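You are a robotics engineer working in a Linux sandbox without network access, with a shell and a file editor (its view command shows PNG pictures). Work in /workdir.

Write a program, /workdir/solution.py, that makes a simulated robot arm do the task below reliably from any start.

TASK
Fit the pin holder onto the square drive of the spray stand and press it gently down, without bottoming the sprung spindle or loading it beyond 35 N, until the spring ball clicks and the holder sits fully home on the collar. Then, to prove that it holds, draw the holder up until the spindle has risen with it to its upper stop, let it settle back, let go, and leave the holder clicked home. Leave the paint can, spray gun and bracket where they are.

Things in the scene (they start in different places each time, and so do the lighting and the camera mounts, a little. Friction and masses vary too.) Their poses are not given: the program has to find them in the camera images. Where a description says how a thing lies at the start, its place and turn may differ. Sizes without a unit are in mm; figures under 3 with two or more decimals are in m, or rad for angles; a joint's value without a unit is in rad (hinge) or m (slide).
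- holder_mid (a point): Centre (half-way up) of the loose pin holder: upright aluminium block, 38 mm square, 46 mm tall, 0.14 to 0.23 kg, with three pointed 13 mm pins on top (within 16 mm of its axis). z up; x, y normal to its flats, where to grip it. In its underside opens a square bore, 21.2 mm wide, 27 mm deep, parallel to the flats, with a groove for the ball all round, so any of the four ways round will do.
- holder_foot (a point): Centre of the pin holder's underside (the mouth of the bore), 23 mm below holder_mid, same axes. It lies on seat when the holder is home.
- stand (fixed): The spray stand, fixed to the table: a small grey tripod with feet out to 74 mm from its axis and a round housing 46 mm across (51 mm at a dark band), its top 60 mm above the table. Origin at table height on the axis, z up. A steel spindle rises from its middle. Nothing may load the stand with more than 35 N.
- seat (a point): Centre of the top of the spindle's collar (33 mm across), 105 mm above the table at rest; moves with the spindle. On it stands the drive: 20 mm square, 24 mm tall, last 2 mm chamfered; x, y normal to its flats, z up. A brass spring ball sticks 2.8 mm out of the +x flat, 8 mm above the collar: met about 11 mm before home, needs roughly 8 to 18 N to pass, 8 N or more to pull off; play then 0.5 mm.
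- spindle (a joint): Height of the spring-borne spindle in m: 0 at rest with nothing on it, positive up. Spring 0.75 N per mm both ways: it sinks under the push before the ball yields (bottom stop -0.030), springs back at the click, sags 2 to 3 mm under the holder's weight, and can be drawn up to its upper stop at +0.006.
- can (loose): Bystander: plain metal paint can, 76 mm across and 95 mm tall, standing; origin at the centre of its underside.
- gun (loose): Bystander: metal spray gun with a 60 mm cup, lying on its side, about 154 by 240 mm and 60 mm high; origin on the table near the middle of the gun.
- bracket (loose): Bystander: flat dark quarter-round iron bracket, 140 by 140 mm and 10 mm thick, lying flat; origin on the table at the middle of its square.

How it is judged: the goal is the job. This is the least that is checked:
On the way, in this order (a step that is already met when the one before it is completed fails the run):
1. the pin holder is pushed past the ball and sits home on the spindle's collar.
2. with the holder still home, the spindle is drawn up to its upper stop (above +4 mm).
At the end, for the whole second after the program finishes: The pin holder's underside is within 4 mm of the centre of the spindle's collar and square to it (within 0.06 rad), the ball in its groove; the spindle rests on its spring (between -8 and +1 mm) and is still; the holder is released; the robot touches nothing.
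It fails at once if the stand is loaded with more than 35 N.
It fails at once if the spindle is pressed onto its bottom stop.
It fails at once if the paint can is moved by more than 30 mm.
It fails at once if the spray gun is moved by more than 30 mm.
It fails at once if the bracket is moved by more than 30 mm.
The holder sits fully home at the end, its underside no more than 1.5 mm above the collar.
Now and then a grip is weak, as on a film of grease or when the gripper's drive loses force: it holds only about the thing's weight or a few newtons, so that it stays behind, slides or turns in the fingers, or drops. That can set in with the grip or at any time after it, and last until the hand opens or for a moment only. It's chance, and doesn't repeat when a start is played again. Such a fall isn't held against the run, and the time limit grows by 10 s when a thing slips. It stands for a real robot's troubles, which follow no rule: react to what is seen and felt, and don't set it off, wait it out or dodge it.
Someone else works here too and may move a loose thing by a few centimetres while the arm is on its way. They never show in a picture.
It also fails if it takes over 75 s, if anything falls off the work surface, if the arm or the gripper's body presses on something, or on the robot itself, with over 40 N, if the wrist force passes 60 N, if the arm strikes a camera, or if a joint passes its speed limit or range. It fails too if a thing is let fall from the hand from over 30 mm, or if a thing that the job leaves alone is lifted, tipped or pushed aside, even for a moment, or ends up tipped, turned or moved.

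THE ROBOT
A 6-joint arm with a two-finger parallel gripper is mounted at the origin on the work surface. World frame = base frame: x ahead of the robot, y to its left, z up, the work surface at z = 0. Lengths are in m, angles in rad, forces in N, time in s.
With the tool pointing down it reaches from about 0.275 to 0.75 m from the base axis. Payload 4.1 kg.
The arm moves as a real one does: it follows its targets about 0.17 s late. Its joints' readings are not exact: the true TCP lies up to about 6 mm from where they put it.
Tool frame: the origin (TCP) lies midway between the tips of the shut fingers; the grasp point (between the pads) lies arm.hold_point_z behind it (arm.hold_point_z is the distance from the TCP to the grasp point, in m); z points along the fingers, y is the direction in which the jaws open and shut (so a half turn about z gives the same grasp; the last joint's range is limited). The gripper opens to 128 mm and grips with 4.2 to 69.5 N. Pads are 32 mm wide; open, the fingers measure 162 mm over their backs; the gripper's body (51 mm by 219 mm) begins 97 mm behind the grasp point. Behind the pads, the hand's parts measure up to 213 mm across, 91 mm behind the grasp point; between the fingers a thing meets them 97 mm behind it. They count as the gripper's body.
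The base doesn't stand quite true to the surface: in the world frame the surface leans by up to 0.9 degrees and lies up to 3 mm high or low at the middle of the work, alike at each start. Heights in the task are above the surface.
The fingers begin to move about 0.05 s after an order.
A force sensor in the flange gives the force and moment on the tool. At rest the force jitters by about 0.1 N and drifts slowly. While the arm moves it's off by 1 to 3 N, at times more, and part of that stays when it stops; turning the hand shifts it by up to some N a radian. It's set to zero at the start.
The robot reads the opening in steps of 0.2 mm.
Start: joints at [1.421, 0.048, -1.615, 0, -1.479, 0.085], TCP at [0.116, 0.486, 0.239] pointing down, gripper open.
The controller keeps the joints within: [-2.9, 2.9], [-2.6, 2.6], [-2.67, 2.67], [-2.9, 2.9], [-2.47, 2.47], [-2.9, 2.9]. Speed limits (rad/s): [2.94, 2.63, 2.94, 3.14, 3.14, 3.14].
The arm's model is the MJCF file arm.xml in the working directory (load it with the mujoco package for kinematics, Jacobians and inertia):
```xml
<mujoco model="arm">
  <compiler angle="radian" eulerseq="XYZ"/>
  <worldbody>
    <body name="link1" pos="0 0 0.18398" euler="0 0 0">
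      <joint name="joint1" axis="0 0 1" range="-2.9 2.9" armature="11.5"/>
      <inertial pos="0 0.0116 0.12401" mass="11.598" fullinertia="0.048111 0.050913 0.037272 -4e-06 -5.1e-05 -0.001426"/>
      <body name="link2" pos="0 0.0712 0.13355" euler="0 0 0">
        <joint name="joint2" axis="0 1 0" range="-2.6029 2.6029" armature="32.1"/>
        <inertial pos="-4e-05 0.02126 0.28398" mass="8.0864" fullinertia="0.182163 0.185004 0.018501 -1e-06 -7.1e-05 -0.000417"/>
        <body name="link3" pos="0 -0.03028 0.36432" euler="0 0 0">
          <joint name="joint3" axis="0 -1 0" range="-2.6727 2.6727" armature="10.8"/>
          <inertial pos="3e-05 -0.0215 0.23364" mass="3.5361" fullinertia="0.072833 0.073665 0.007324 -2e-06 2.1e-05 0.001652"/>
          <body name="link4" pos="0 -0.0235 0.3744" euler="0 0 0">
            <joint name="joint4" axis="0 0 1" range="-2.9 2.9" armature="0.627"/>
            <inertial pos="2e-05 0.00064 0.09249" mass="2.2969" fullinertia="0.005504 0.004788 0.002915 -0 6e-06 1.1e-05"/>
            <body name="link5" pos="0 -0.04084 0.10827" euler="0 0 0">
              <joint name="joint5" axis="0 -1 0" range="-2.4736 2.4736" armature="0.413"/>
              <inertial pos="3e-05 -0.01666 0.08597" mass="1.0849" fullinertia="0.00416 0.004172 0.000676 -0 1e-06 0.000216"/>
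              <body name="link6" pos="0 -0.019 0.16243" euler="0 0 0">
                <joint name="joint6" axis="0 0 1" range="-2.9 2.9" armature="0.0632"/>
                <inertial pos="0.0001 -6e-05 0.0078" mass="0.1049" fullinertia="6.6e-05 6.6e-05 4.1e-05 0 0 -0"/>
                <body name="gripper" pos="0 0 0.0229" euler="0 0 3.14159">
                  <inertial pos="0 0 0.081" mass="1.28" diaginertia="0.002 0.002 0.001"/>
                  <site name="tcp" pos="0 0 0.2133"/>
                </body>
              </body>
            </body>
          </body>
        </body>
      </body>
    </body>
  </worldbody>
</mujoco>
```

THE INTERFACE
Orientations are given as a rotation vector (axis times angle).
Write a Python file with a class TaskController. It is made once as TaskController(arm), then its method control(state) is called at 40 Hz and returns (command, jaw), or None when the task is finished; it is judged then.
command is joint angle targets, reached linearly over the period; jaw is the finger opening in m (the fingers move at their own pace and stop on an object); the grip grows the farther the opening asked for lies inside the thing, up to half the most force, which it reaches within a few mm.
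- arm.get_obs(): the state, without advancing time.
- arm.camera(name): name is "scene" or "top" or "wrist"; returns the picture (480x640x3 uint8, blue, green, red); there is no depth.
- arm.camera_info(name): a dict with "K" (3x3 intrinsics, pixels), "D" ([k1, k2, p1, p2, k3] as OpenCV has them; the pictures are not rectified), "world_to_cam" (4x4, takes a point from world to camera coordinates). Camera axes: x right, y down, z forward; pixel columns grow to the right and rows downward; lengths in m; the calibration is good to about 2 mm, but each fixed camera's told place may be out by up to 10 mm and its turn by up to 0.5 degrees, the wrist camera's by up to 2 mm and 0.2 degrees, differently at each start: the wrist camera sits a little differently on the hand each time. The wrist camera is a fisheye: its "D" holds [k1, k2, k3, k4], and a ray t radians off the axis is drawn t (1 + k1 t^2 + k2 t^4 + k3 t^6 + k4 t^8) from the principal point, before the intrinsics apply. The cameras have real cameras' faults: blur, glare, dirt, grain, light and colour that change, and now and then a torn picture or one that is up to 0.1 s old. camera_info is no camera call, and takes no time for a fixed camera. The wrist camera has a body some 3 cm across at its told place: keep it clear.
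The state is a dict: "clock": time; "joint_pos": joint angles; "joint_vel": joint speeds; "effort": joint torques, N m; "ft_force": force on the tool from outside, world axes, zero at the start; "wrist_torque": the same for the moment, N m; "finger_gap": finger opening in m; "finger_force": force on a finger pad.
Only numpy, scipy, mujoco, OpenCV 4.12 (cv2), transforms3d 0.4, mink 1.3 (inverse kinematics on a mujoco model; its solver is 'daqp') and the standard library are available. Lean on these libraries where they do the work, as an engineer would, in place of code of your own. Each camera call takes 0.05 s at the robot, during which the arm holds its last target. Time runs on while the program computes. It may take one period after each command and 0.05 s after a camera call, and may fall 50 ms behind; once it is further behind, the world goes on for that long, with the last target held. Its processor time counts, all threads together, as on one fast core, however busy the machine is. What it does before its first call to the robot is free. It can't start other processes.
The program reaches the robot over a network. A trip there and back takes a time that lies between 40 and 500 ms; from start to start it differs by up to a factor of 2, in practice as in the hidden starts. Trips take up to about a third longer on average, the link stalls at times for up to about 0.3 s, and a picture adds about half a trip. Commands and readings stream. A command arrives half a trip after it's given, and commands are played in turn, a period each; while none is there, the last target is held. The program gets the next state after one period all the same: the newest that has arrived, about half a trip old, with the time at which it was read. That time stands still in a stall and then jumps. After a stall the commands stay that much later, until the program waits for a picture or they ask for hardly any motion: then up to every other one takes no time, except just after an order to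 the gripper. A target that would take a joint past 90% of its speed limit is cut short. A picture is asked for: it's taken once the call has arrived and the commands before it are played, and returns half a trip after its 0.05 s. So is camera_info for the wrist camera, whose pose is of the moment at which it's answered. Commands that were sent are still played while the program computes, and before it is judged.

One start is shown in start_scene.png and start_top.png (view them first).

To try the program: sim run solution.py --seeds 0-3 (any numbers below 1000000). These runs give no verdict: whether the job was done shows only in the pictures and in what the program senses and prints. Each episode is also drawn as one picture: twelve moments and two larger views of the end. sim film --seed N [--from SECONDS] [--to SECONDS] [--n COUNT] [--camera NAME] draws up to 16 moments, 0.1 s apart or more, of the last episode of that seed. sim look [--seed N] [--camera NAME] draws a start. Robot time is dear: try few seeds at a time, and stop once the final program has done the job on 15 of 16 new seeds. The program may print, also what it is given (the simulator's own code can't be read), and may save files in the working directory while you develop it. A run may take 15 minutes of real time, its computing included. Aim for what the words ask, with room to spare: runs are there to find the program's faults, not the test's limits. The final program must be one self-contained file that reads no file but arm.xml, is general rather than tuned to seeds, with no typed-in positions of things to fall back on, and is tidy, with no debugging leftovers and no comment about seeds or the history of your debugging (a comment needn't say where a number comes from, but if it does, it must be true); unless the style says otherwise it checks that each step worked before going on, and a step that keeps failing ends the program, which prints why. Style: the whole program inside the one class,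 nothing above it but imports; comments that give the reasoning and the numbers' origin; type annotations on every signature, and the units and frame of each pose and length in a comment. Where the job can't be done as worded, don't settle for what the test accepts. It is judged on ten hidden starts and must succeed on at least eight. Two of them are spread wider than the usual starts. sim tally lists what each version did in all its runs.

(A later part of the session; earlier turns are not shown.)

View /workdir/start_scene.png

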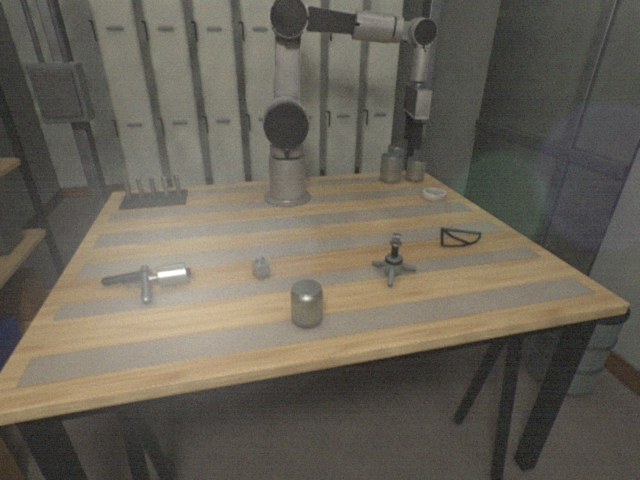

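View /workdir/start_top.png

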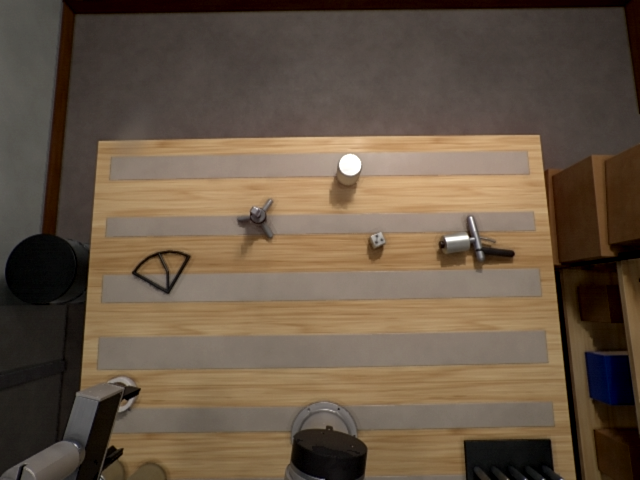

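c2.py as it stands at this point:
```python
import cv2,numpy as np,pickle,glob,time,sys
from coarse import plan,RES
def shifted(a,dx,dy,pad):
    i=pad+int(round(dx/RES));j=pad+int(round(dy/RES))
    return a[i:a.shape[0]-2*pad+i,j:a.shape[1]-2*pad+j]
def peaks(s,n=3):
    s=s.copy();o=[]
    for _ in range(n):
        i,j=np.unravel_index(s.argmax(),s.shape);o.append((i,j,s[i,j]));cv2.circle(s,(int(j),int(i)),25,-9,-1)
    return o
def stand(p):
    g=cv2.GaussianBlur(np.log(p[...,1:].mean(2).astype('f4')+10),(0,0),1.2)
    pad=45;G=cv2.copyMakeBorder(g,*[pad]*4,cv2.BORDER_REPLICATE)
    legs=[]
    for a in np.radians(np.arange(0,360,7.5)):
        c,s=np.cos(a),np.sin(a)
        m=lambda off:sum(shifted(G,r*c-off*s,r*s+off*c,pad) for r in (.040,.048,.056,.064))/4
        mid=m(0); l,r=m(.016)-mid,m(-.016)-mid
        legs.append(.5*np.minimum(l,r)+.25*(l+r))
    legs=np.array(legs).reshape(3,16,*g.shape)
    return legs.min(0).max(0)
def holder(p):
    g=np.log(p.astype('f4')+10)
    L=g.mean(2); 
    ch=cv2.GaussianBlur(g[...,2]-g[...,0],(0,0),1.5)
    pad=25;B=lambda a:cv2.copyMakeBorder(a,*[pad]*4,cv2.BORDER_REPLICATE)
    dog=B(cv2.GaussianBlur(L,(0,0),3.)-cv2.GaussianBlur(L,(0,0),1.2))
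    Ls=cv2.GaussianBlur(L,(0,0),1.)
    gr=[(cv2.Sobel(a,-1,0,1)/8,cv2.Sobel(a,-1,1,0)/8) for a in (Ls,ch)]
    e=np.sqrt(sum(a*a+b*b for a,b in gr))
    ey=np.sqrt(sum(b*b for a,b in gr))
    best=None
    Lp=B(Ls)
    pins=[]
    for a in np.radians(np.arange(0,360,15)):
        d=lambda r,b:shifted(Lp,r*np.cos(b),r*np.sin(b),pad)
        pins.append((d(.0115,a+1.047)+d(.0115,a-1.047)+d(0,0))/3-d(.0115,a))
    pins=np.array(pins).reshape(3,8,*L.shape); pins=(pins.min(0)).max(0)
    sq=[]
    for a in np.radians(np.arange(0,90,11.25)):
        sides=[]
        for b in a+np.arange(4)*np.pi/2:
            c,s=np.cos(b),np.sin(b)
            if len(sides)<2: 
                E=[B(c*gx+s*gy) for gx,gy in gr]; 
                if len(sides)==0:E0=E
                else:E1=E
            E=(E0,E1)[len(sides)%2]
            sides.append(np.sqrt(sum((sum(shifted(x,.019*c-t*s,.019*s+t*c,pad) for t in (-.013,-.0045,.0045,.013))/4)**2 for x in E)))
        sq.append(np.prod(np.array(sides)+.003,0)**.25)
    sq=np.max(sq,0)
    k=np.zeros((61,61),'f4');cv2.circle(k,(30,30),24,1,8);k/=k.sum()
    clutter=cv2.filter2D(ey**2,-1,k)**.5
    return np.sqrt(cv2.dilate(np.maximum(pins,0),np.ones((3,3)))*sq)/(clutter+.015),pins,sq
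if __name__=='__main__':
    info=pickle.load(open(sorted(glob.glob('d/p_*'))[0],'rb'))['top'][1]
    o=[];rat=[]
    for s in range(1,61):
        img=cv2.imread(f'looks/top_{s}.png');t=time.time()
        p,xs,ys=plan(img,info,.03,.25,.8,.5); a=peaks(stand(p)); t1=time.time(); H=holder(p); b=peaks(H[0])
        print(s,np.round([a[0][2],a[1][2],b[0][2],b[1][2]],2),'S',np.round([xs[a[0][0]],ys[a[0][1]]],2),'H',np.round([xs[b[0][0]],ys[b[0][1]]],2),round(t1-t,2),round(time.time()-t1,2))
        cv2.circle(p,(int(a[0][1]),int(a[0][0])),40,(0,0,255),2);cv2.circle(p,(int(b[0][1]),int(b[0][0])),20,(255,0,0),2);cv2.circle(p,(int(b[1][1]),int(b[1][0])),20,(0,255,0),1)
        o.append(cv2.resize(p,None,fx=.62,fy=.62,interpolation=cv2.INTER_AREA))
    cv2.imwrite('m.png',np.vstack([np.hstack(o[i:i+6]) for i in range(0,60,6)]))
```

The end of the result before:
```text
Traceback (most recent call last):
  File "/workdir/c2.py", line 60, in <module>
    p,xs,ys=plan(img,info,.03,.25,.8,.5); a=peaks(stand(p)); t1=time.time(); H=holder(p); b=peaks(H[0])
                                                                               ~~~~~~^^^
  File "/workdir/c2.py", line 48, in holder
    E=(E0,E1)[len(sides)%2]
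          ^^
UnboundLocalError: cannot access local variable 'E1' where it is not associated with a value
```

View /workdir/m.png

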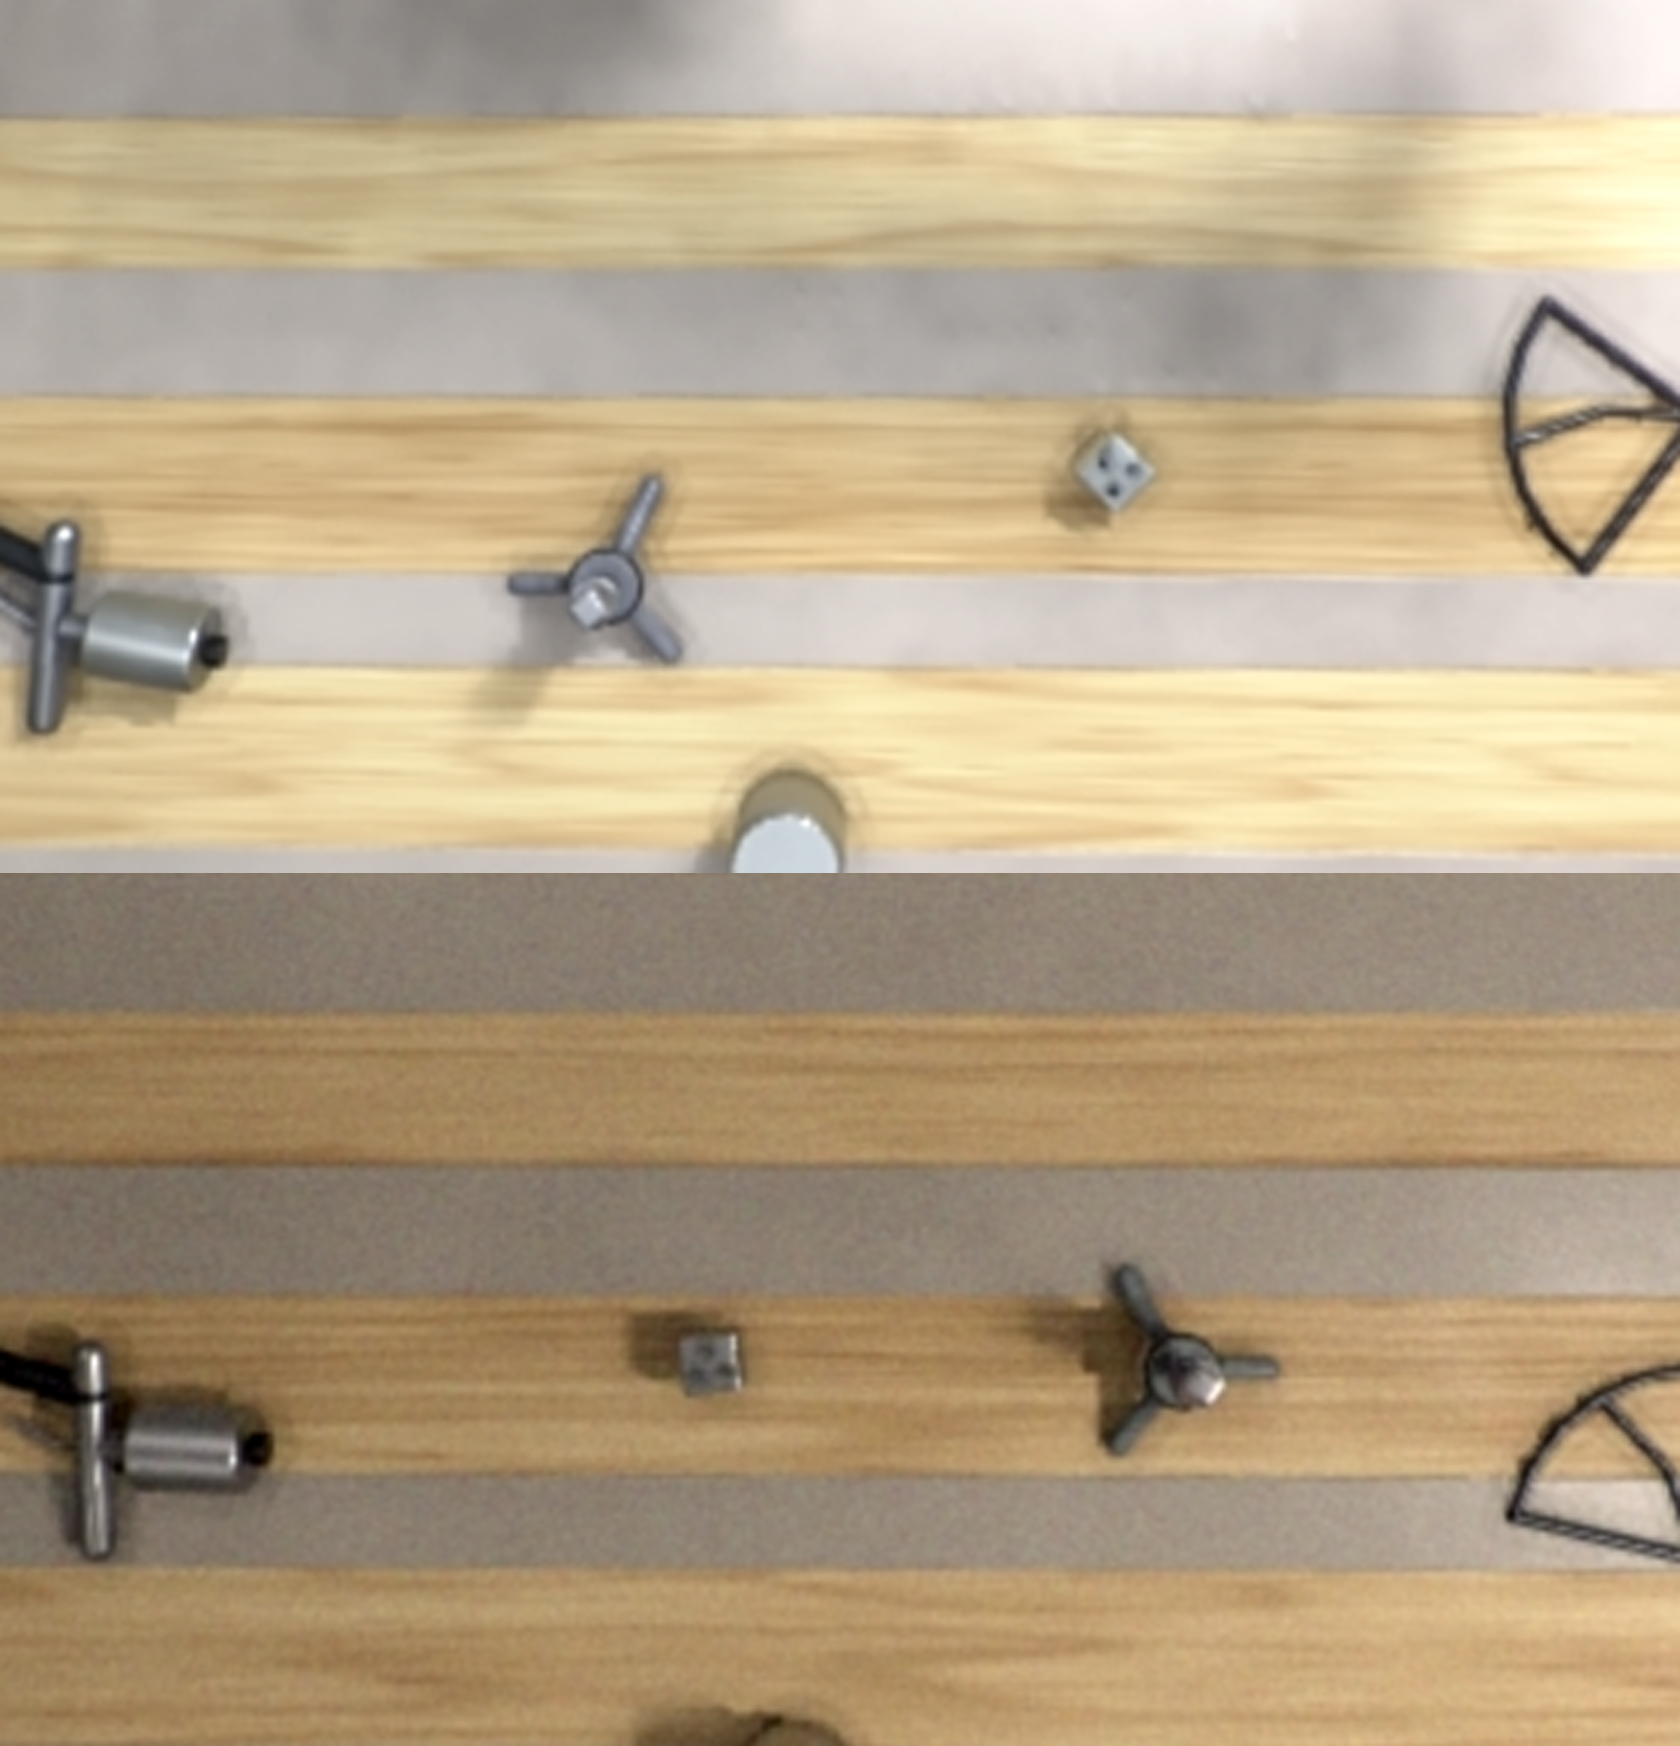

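```bash
cd /workdir; python - <<'E'
s=open('c2.py').read()
a=s.index("            if len(sides)<2");b=s.index("            sides.append")
s=s[:a]+"            E=[B(c*gx+s*gy) for gx,gy in gr]\n"+s[b:]
open('c2.py','w').write(s)
E
python c2.py
```

View /workdir/m.png

```text
1 [0.17 0.15 5.77 4.12] S [ 0.61 -0.16] H [0.54 0.19] 0.1 0.13
2 [0.36 0.36 5.58 5.3 ] S [0.54 0.24] H [ 0.57 -0.39] 0.08 0.13
3 [0.34 0.32 6.35 5.99] S [ 0.52 -0.22] H [0.55 0.36] 0.07 0.13
4 [0.34 0.21 9.47 2.96] S [ 0.64 -0.45] H [ 0.53 -0.07] 0.08 0.13
5 [0.26 0.18 5.7  5.44] S [ 0.64 -0.49] H [0.55 0.46] 0.07 0.13
6 [0.25 0.18 7.79 2.35] S [ 0.59 -0.44] H [ 0.59 -0.23] 0.08 0.13
7 [0.45 0.37 5.9  4.13] S [ 0.54 -0.49] H [0.55 0.32] 0.08 0.13
8 [0.46 0.38 5.71 5.43] S [ 0.47 -0.46] H [0.56 0.4 ] 0.07 0.13
9 [0.27 0.2   nan  nan] S [ 0.46 -0.13] H [0.25 0.47] 0.07 0.1
10 [ 0.39  0.25 10.18  5.85] S [0.58 0.18] H [ 0.5  -0.24] 0.07 0.13
11 [0.24 0.15 4.16 2.62] S [0.52 0.46] H [ 0.57 -0.18] 0.08 0.12
12 [ 0.48  0.44 12.93  2.94] S [0.62 0.5 ] H [0.54 0.34] 0.08 0.13
13 [0.22 0.22 7.74 2.8 ] S [ 0.52 -0.09] H [0.48 0.25] 0.08 0.13
14 [0.3  0.25 6.5  4.27] S [ 0.46 -0.24] H [0.62 0.47] 0.08 0.13
15 [0.21 0.15 5.18 2.98] S [0.61 0.45] H [ 0.61 -0.25] 0.08 0.12
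16 [0.28 0.22 4.93 4.38] S [0.6 0.5] H [0.55 0.44] 0.07 0.11
17 [0.52 0.16 5.99 3.28] S [0.56 0.46] H [ 0.46 -0.26] 0.07 0.11
18 [0.35 0.34 2.9  2.66] S [0.58 0.46] H [0.46 0.17] 0.07 0.11
19 [0.48 0.37 6.63 4.71] S [ 0.52 -0.09] H [0.51 0.36] 0.07 0.11
20 [0.38 0.32 4.33 3.96] S [ 0.55 -0.43] H [0.46 0.3 ] 0.07 0.11
21 [0.44 0.31 5.57 4.77] S [0.61 0.13] H [ 0.56 -0.09] 0.08 0.13
22 [0.35 0.2  6.63 4.33] S [0.61 0.47] H [0.49 0.21] 0.08 0.13
23 [0.31 0.3  7.68 3.86] S [0.64 0.27] H [ 0.64 -0.17] 0.08 0.12
24 [0.37 0.3  9.07 6.24] S [ 0.52 -0.18] H [0.56 0.21] 0.07 0.12
25 [0.34 0.14 5.29 3.08] S [0.47 0.04] H [ 0.51 -0.3 ] 0.08 0.13
26 [0.24 0.15 6.76 3.64] S [0.58 0.07] H [ 0.49 -0.1 ] 0.07 0.12
27 [0.15 0.09 6.81 2.95] S [ 0.47 -0.13] H [0.49 0.24] 0.07 0.12
28 [0.33 0.22 6.09 5.67] S [0.67 0.11] H [ 0.5  -0.19] 0.08 0.12
29 [0.52 0.26 5.63 4.73] S [0.47 0.2 ] H [ 0.59 -0.21] 0.08 0.12
30 [ 0.33  0.11 11.71  5.99] S [0.43 0.1 ] H [0.54 0.39] 0.08 0.12
31 [0.3  0.24 4.34 2.8 ] S [0.51 0.47] H [0.59 0.05] 0.08 0.12
32 [0.24 0.16 8.16 2.79] S [ 0.61 -0.09] H [0.52 0.08] 0.07 0.12
33 [0.29 0.11 8.95 3.64] S [ 0.64 -0.12] H [0.49 0.11] 0.08 0.12
34 [0.39 0.26 6.65 5.61] S [0.48 0.22] H [0.58 0.44] 0.08 0.12
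35 [0.24 0.21 8.64 6.32] S [ 0.58 -0.5 ] H [0.62 0.45] 0.08 0.12
36 [0.26 0.19 6.   5.5 ] S [ 0.59 -0.48] H [ 0.53 -0.15] 0.08 0.12
37 [0.38 0.38 4.15 2.89] S [ 0.56 -0.5 ] H [0.42 0.12] 0.08 0.12
38 [0.66 0.33 5.86 4.92] S [0.58 0.5 ] H [ 0.61 -0.19] 0.08 0.12
39 [0.39 0.22 7.14 2.92] S [ 0.52 -0.45] H [0.6  0.19] 0.08 0.12
40 [0.3  0.23 7.   3.14] S [ 0.57 -0.18] H [0.54 0.15] 0.08 0.12
41 [0.29 0.26 6.57 2.7 ] S [0.52 0.3 ] H [ 0.68 -0.08] 0.07 0.12
42 [0.43 0.22 6.44 4.55] S [0.57 0.11] H [ 0.59 -0.12] 0.07 0.12
43 [0.25 0.24 7.71 3.09] S [ 0.55 -0.49] H [ 0.42 -0.28] 0.08 0.12
44 [0.31 0.31 4.32 4.04] S [ 0.63 -0.44] H [ 0.59 -0.16] 0.07 0.12
45 [0.29 0.23 6.16 4.54] S [ 0.56 -0.45] H [ 0.51 -0.16] 0.08 0.12
46 [0.22 0.13 3.94 3.68] S [0.66 0.16] H [ 0.54 -0.35] 0.08 0.12
47 [0.85 0.38 5.49 4.34] S [ 0.56 -0.48] H [0.52 0.43] 0.08 0.12
48 [0.27 0.23 6.62 2.82] S [0.49 0.28] H [ 0.65 -0.21] 0.08 0.12
49 [0.69 0.5  5.99 3.29] S [0.52 0.48] H [ 0.57 -0.14] 0.08 0.12
50 [0.31 0.27 8.38 5.21] S [0.65 0.15] H [0.51 0.5 ] 0.1 0.12
51 [0.22 0.08 6.53 4.12] S [ 0.56 -0.22] H [0.51 0.15] 0.08 0.12
52 [ 0.31  0.14 10.72  6.67] S [0.47 0.05] H [0.54 0.5 ] 0.08 0.12
53 [0.28 0.24 7.08 2.6 ] S [ 0.6  -0.43] H [0.48 0.32] 0.09 0.13
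54 [0.25 0.24 6.76 2.62] S [0.6  0.44] H [0.61 0.13] 0.07 0.13
55 [0.58 0.23 6.59 2.59] S [0.62 0.48] H [0.52 0.18] 0.08 0.12
56 [0.53 0.17 4.82 4.34] S [ 0.49 -0.48] H [0.53 0.39] 0.1 0.13
57 [0.29 0.19 9.16 4.68] S [ 0.62 -0.47] H [ 0.45 -0.12] 0.08 0.13
58 [0.36 0.33 8.56 7.26] S [ 0.47 -0.48] H [0.66 0.41] 0.08 0.14
59 [0.3  0.19 5.44 2.59] S [ 0.58 -0.12] H [0.44 0.29] 0.09 0.15
60 [0.36 0.35 8.22 3.86] S [ 0.62 -0.43] H [0.63 0.24] 0.09 0.14
/workdir/c2.py:49: RuntimeWarning: invalid value encountered in sqrt
  clutter=cv2.filter2D(ey**2,-1,k)**.5
```

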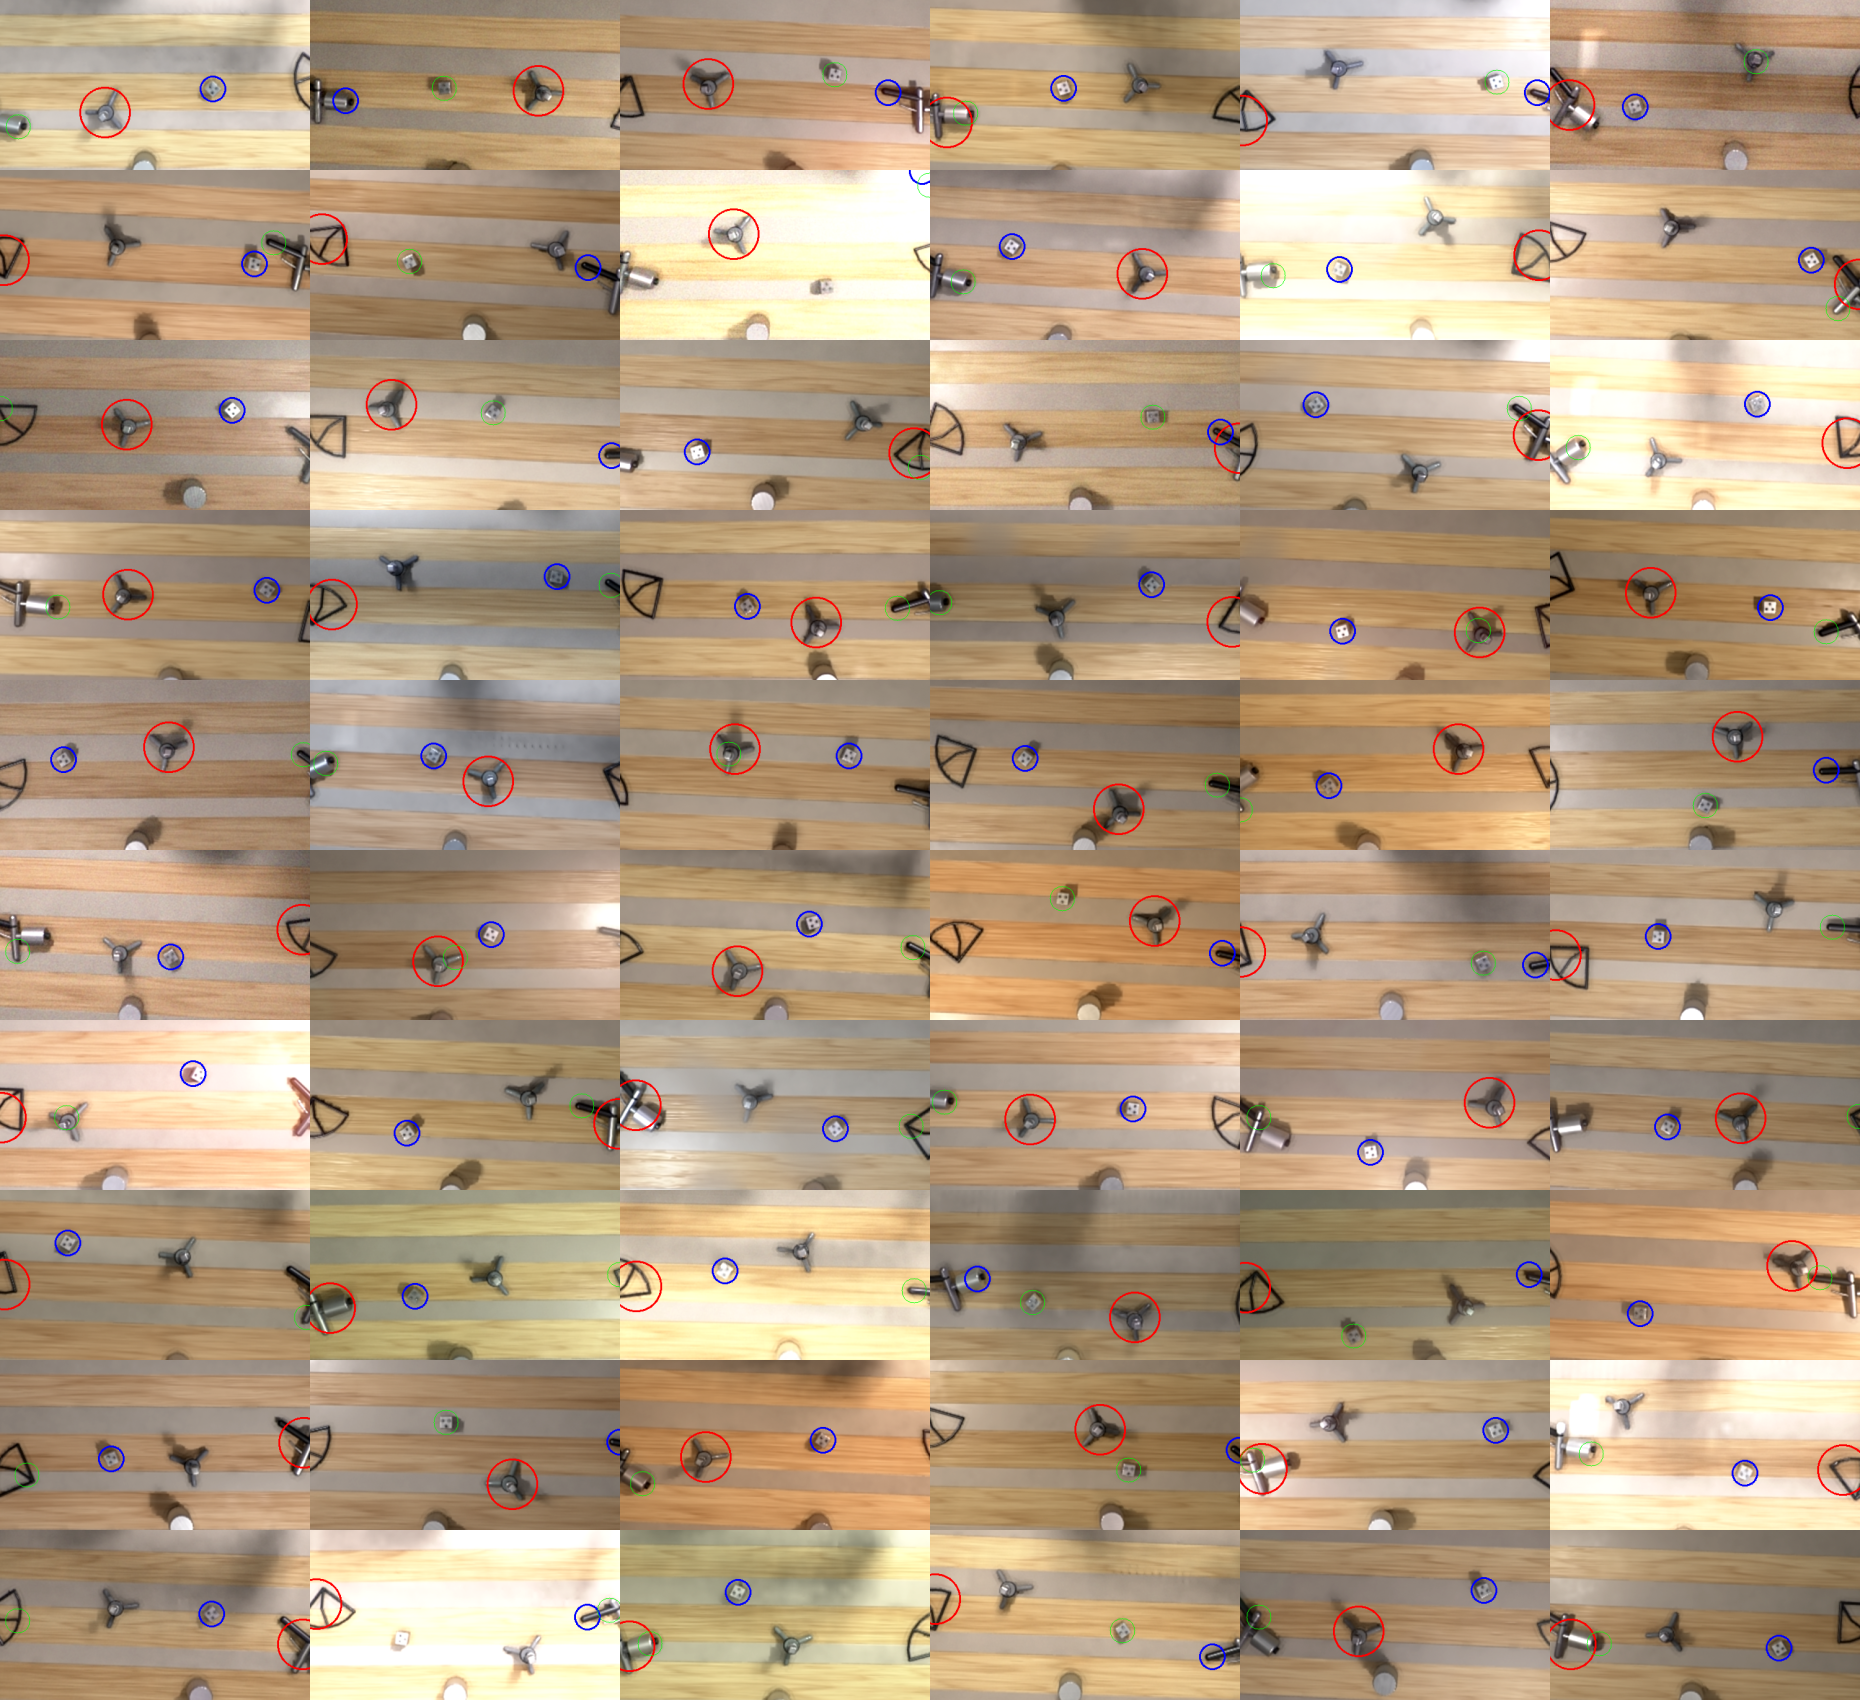

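```bash
cd /workdir; cat > probe2.py <<'E'
import numpy as np, cv2, pickle, time, mujoco
from scipy.spatial.transform import Rotation as Rot
np.set_printoptions(precision=4,suppress=True,linewidth=150)
class TaskController:
    def __init__(s,arm):
        s.arm=arm; s.m=mujoco.MjModel.from_xml_path('arm.xml'); s.d=mujoco.MjData(s.m)
        s.st=arm.get_obs(); s.q=s.st['joint_pos'].copy(); s.jaw=.128; s.g=s.run(); s.D=[]; s.L=[]
    def fk(s,q):
        s.d.qpos[:]=q; mujoco.mj_kinematics(s.m,s.d); mujoco.mj_comPos(s.m,s.d)
        T=np.eye(4);T[:3,:3]=s.d.site_xmat[0].reshape(3,3);T[:3,3]=s.d.site_xpos[0];return T
    def ik(s,p,yaw,q):
        c,n=np.cos(yaw),np.sin(yaw);R=np.array([[c,n,0],[n,-c,0],[0,0,-1]]);q=q.copy()
        for _ in range(30):
            T=s.fk(q);e=np.r_[p-T[:3,3],Rot.from_matrix(R@T[:3,:3].T).as_rotvec()]
            if abs(e).max()<1e-6:break
            J=np.zeros((6,6));mujoco.mj_jacSite(s.m,s.d,J[:3],J[3:],0);q+=np.clip(np.linalg.solve(J,e),-.3,.3)
        return q
    def go(s,p,yaw,T,w=.5):
        q0=s.q.copy();q1=s.ik(np.array(p),yaw,q0);n=int(T*40)
        for i in range(1,n+1):
            u=i/n;s.q=q0+(q1-q0)*u**3*(10-15*u+6*u*u);yield
        for i in range(int(w*40)):yield
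    def snap(s,tag):
        im=s.arm.camera('wrist');i=s.arm.camera_info('wrist');s.D.append((tag,im,i,s.arm.get_obs()))
    def run(s):
        i=s.arm.camera_info('top'); one=i['world_to_cam'][0,0]<0
        H,S,hy=((.533,.183),(.612,-.157),.72) if one else ((.546,-.087),(.552,.229),0.03)
        s.jaw=.075
        yield from s.go([S[0]-.05,S[1],.24],0,2);s.snap('S')
        yield from s.go([S[0]-.04,S[1],.16],0,.8);s.snap('S')
        yield from s.go([S[0],S[1],.16],0,.6);s.snap('S')
        yield from s.go([S[0]-.06,S[1]-.04,.16],.7,.8);s.snap('S')
        yield from s.go([H[0]-.04,H[1],.17],0,1.5);s.snap('H')
        yield from s.go([H[0],H[1],.09],hy,1);s.snap('H')
        yield from s.go([H[0],H[1],.018],hy,1);s.snap('H')
        s.jaw=.02
        for _ in range(40):yield
        s.snap('G');print(s.st)
        yield from s.go([H[0],H[1],.17],hy,1);s.snap('G');print(s.st)
        yield from s.go([S[0]-.045,S[1],.165],0,1.5);s.snap('GS');print(s.st)
        pickle.dump((s.D,s.L),open(f'd/w{1 if one else 2}.pkl','wb'))
    def control(s,st):
        s.st=st;s.L.append((st,s.q.copy()))
        try: next(s.g)
        except StopIteration: return None
        return s.q,s.jaw
E
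sim run probe2.py --seeds 1-2; python -c "
import pickle,cv2,numpy as np
for k in (1,2):
    D,L=pickle.load(open(f'd/w{k}.pkl','rb')); im=[d[1] for d in D]; im=im[:6]+im[7:]
    cv2.imwrite(f'm{k}.png',np.vstack([np.hstack(im[i:i+3]) for i in (0,3,6)]))"
```

View /workdir/m1.png

View /workdir/m2.png

```text
seed 1: ran (20.79 s)
  peaks (forces smoothed over 0.04 s; joint_speed as a share of its limit): {'wrist_N': 3.2, 'joint_speed': 0.54}
  printed:
    {'clock': 14.7917, 'joint_pos': array([ 0.406 ,  0.3983, -1.685 ,  0.0001, -1.0582, -0.3139]), 'joint_vel': array([ 0.0003, -0.0016, -0.0012,  0.0001,  0.001 ,  0.0014]), 'effort': array([ -3.1308, -41.9384,  24.3036,  -0.8364,   0.5122,  -0.169 ]), 'ft_force': array([-3.8371, -0.6659,  2.1941]), 'wrist_torque': array([0.158 , 0.1028, 0.0146]), 'finger_force': 34.651236701756716, 'finger_gap': 0.037816}
    {'clock': 16.675, 'joint_pos': array([ 0.406 ,  0.252 , -1.5346,  0.0001, -1.3577, -0.3139]), 'joint_vel': array([ 0.0004, -0.0002,  0.0006, -0.0003, -0.0047, -0.0014]), 'effort': array([ -2.1577, -44.5338,  31.2418,  -1.2533,  -0.513 ,  -0.1568]), 'ft_force': array([-3.8375, -1.0298, -1.6446]), 'wrist_torque': array([-0.0015,  0.0187,  0.005 ]), 'finger_force': 34.63481253013015, 'finger_gap': 0.037816}
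    {'clock': 19.05, 'joint_pos': array([-0.1959,  0.3195, -1.4593,  0.0001, -1.3627, -0.198 ]), 'joint_vel': array([ 0.0005,  0.0006,  0.001 ,  0.0005, -0.0011,  0.0009]), 'effort': array([ -3.4777, -42.8148,  32.5341,  -1.7993,  -0.5192,   0.1882]), 'ft_force': array([-7.952 ,  0.8448, -1.8802]), 'wrist_torque': array([ 0.0107,  0.049 , -0.0176]), 'finger_force': 34.634606670588255, 'finger_gap': 0.037816}
seed 2: ran (20.07 s)
  peaks (forces smoothed over 0.04 s; joint_speed as a share of its limit): {'wrist_N': 3.37, 'joint_speed': 0.48}; upsets: ['holder was moved 19 mm at 8.5 s']
  printed:
    {'clock': 14.3083, 'joint_pos': array([-0.081 ,  0.3725, -1.7191,  0.0001, -1.0498, -0.1112]), 'joint_vel': array([-0.0008, -0.0006,  0.0002, -0.0007, -0.0008,  0.0003]), 'effort': array([  0.03  , -40.1516,  24.5483,  -0.7205,   0.581 ,  -0.1652]), 'ft_force': array([-2.574 , -1.0567,  2.015 ]), 'wrist_torque': array([ 0.2257,  0.0053, -0.0392]), 'finger_force': 34.483796283602715, 'finger_gap': 0.038048}
    {'clock': 16.1167, 'joint_pos': array([-0.0812,  0.2234, -1.5685,  0.0001, -1.3526, -0.1112]), 'joint_vel': array([ 0.    ,  0.0018, -0.0007, -0.001 , -0.0019,  0.0003]), 'effort': array([ -1.4632, -44.3054,  31.772 ,  -1.1498,  -0.5071,  -0.096 ]), 'ft_force': array([-2.6157, -1.4564, -1.2416]), 'wrist_torque': array([ 0.0167,  0.0096, -0.0375]), 'finger_force': 34.47154954075813, 'finger_gap': 0.038048}
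    {'clock': 18.4167, 'joint_pos': array([ 0.4982,  0.2335, -1.5636,  0.0001, -1.3446,  0.5   ]), 'joint_vel': array([-0.0014,  0.0002,  0.0008,  0.0003, -0.0001,  0.0071]), 'effort': array([  2.5477, -38.387 ,  32.4901,  -1.6785,   0.5939,   0.1734]), 'ft_force': array([-2.764 , -1.8635, -1.6613]), 'wrist_torque': array([ 0.0203,  0.0068, -0.0197]), 'finger_force': 34.472396671772, 'finger_gap': 0.038048}
seed 1 drawn, picture: /workdir/pics/film_4_1.png
seed 2 drawn, picture: /workdir/pics/film_4_2.png
2 run
```

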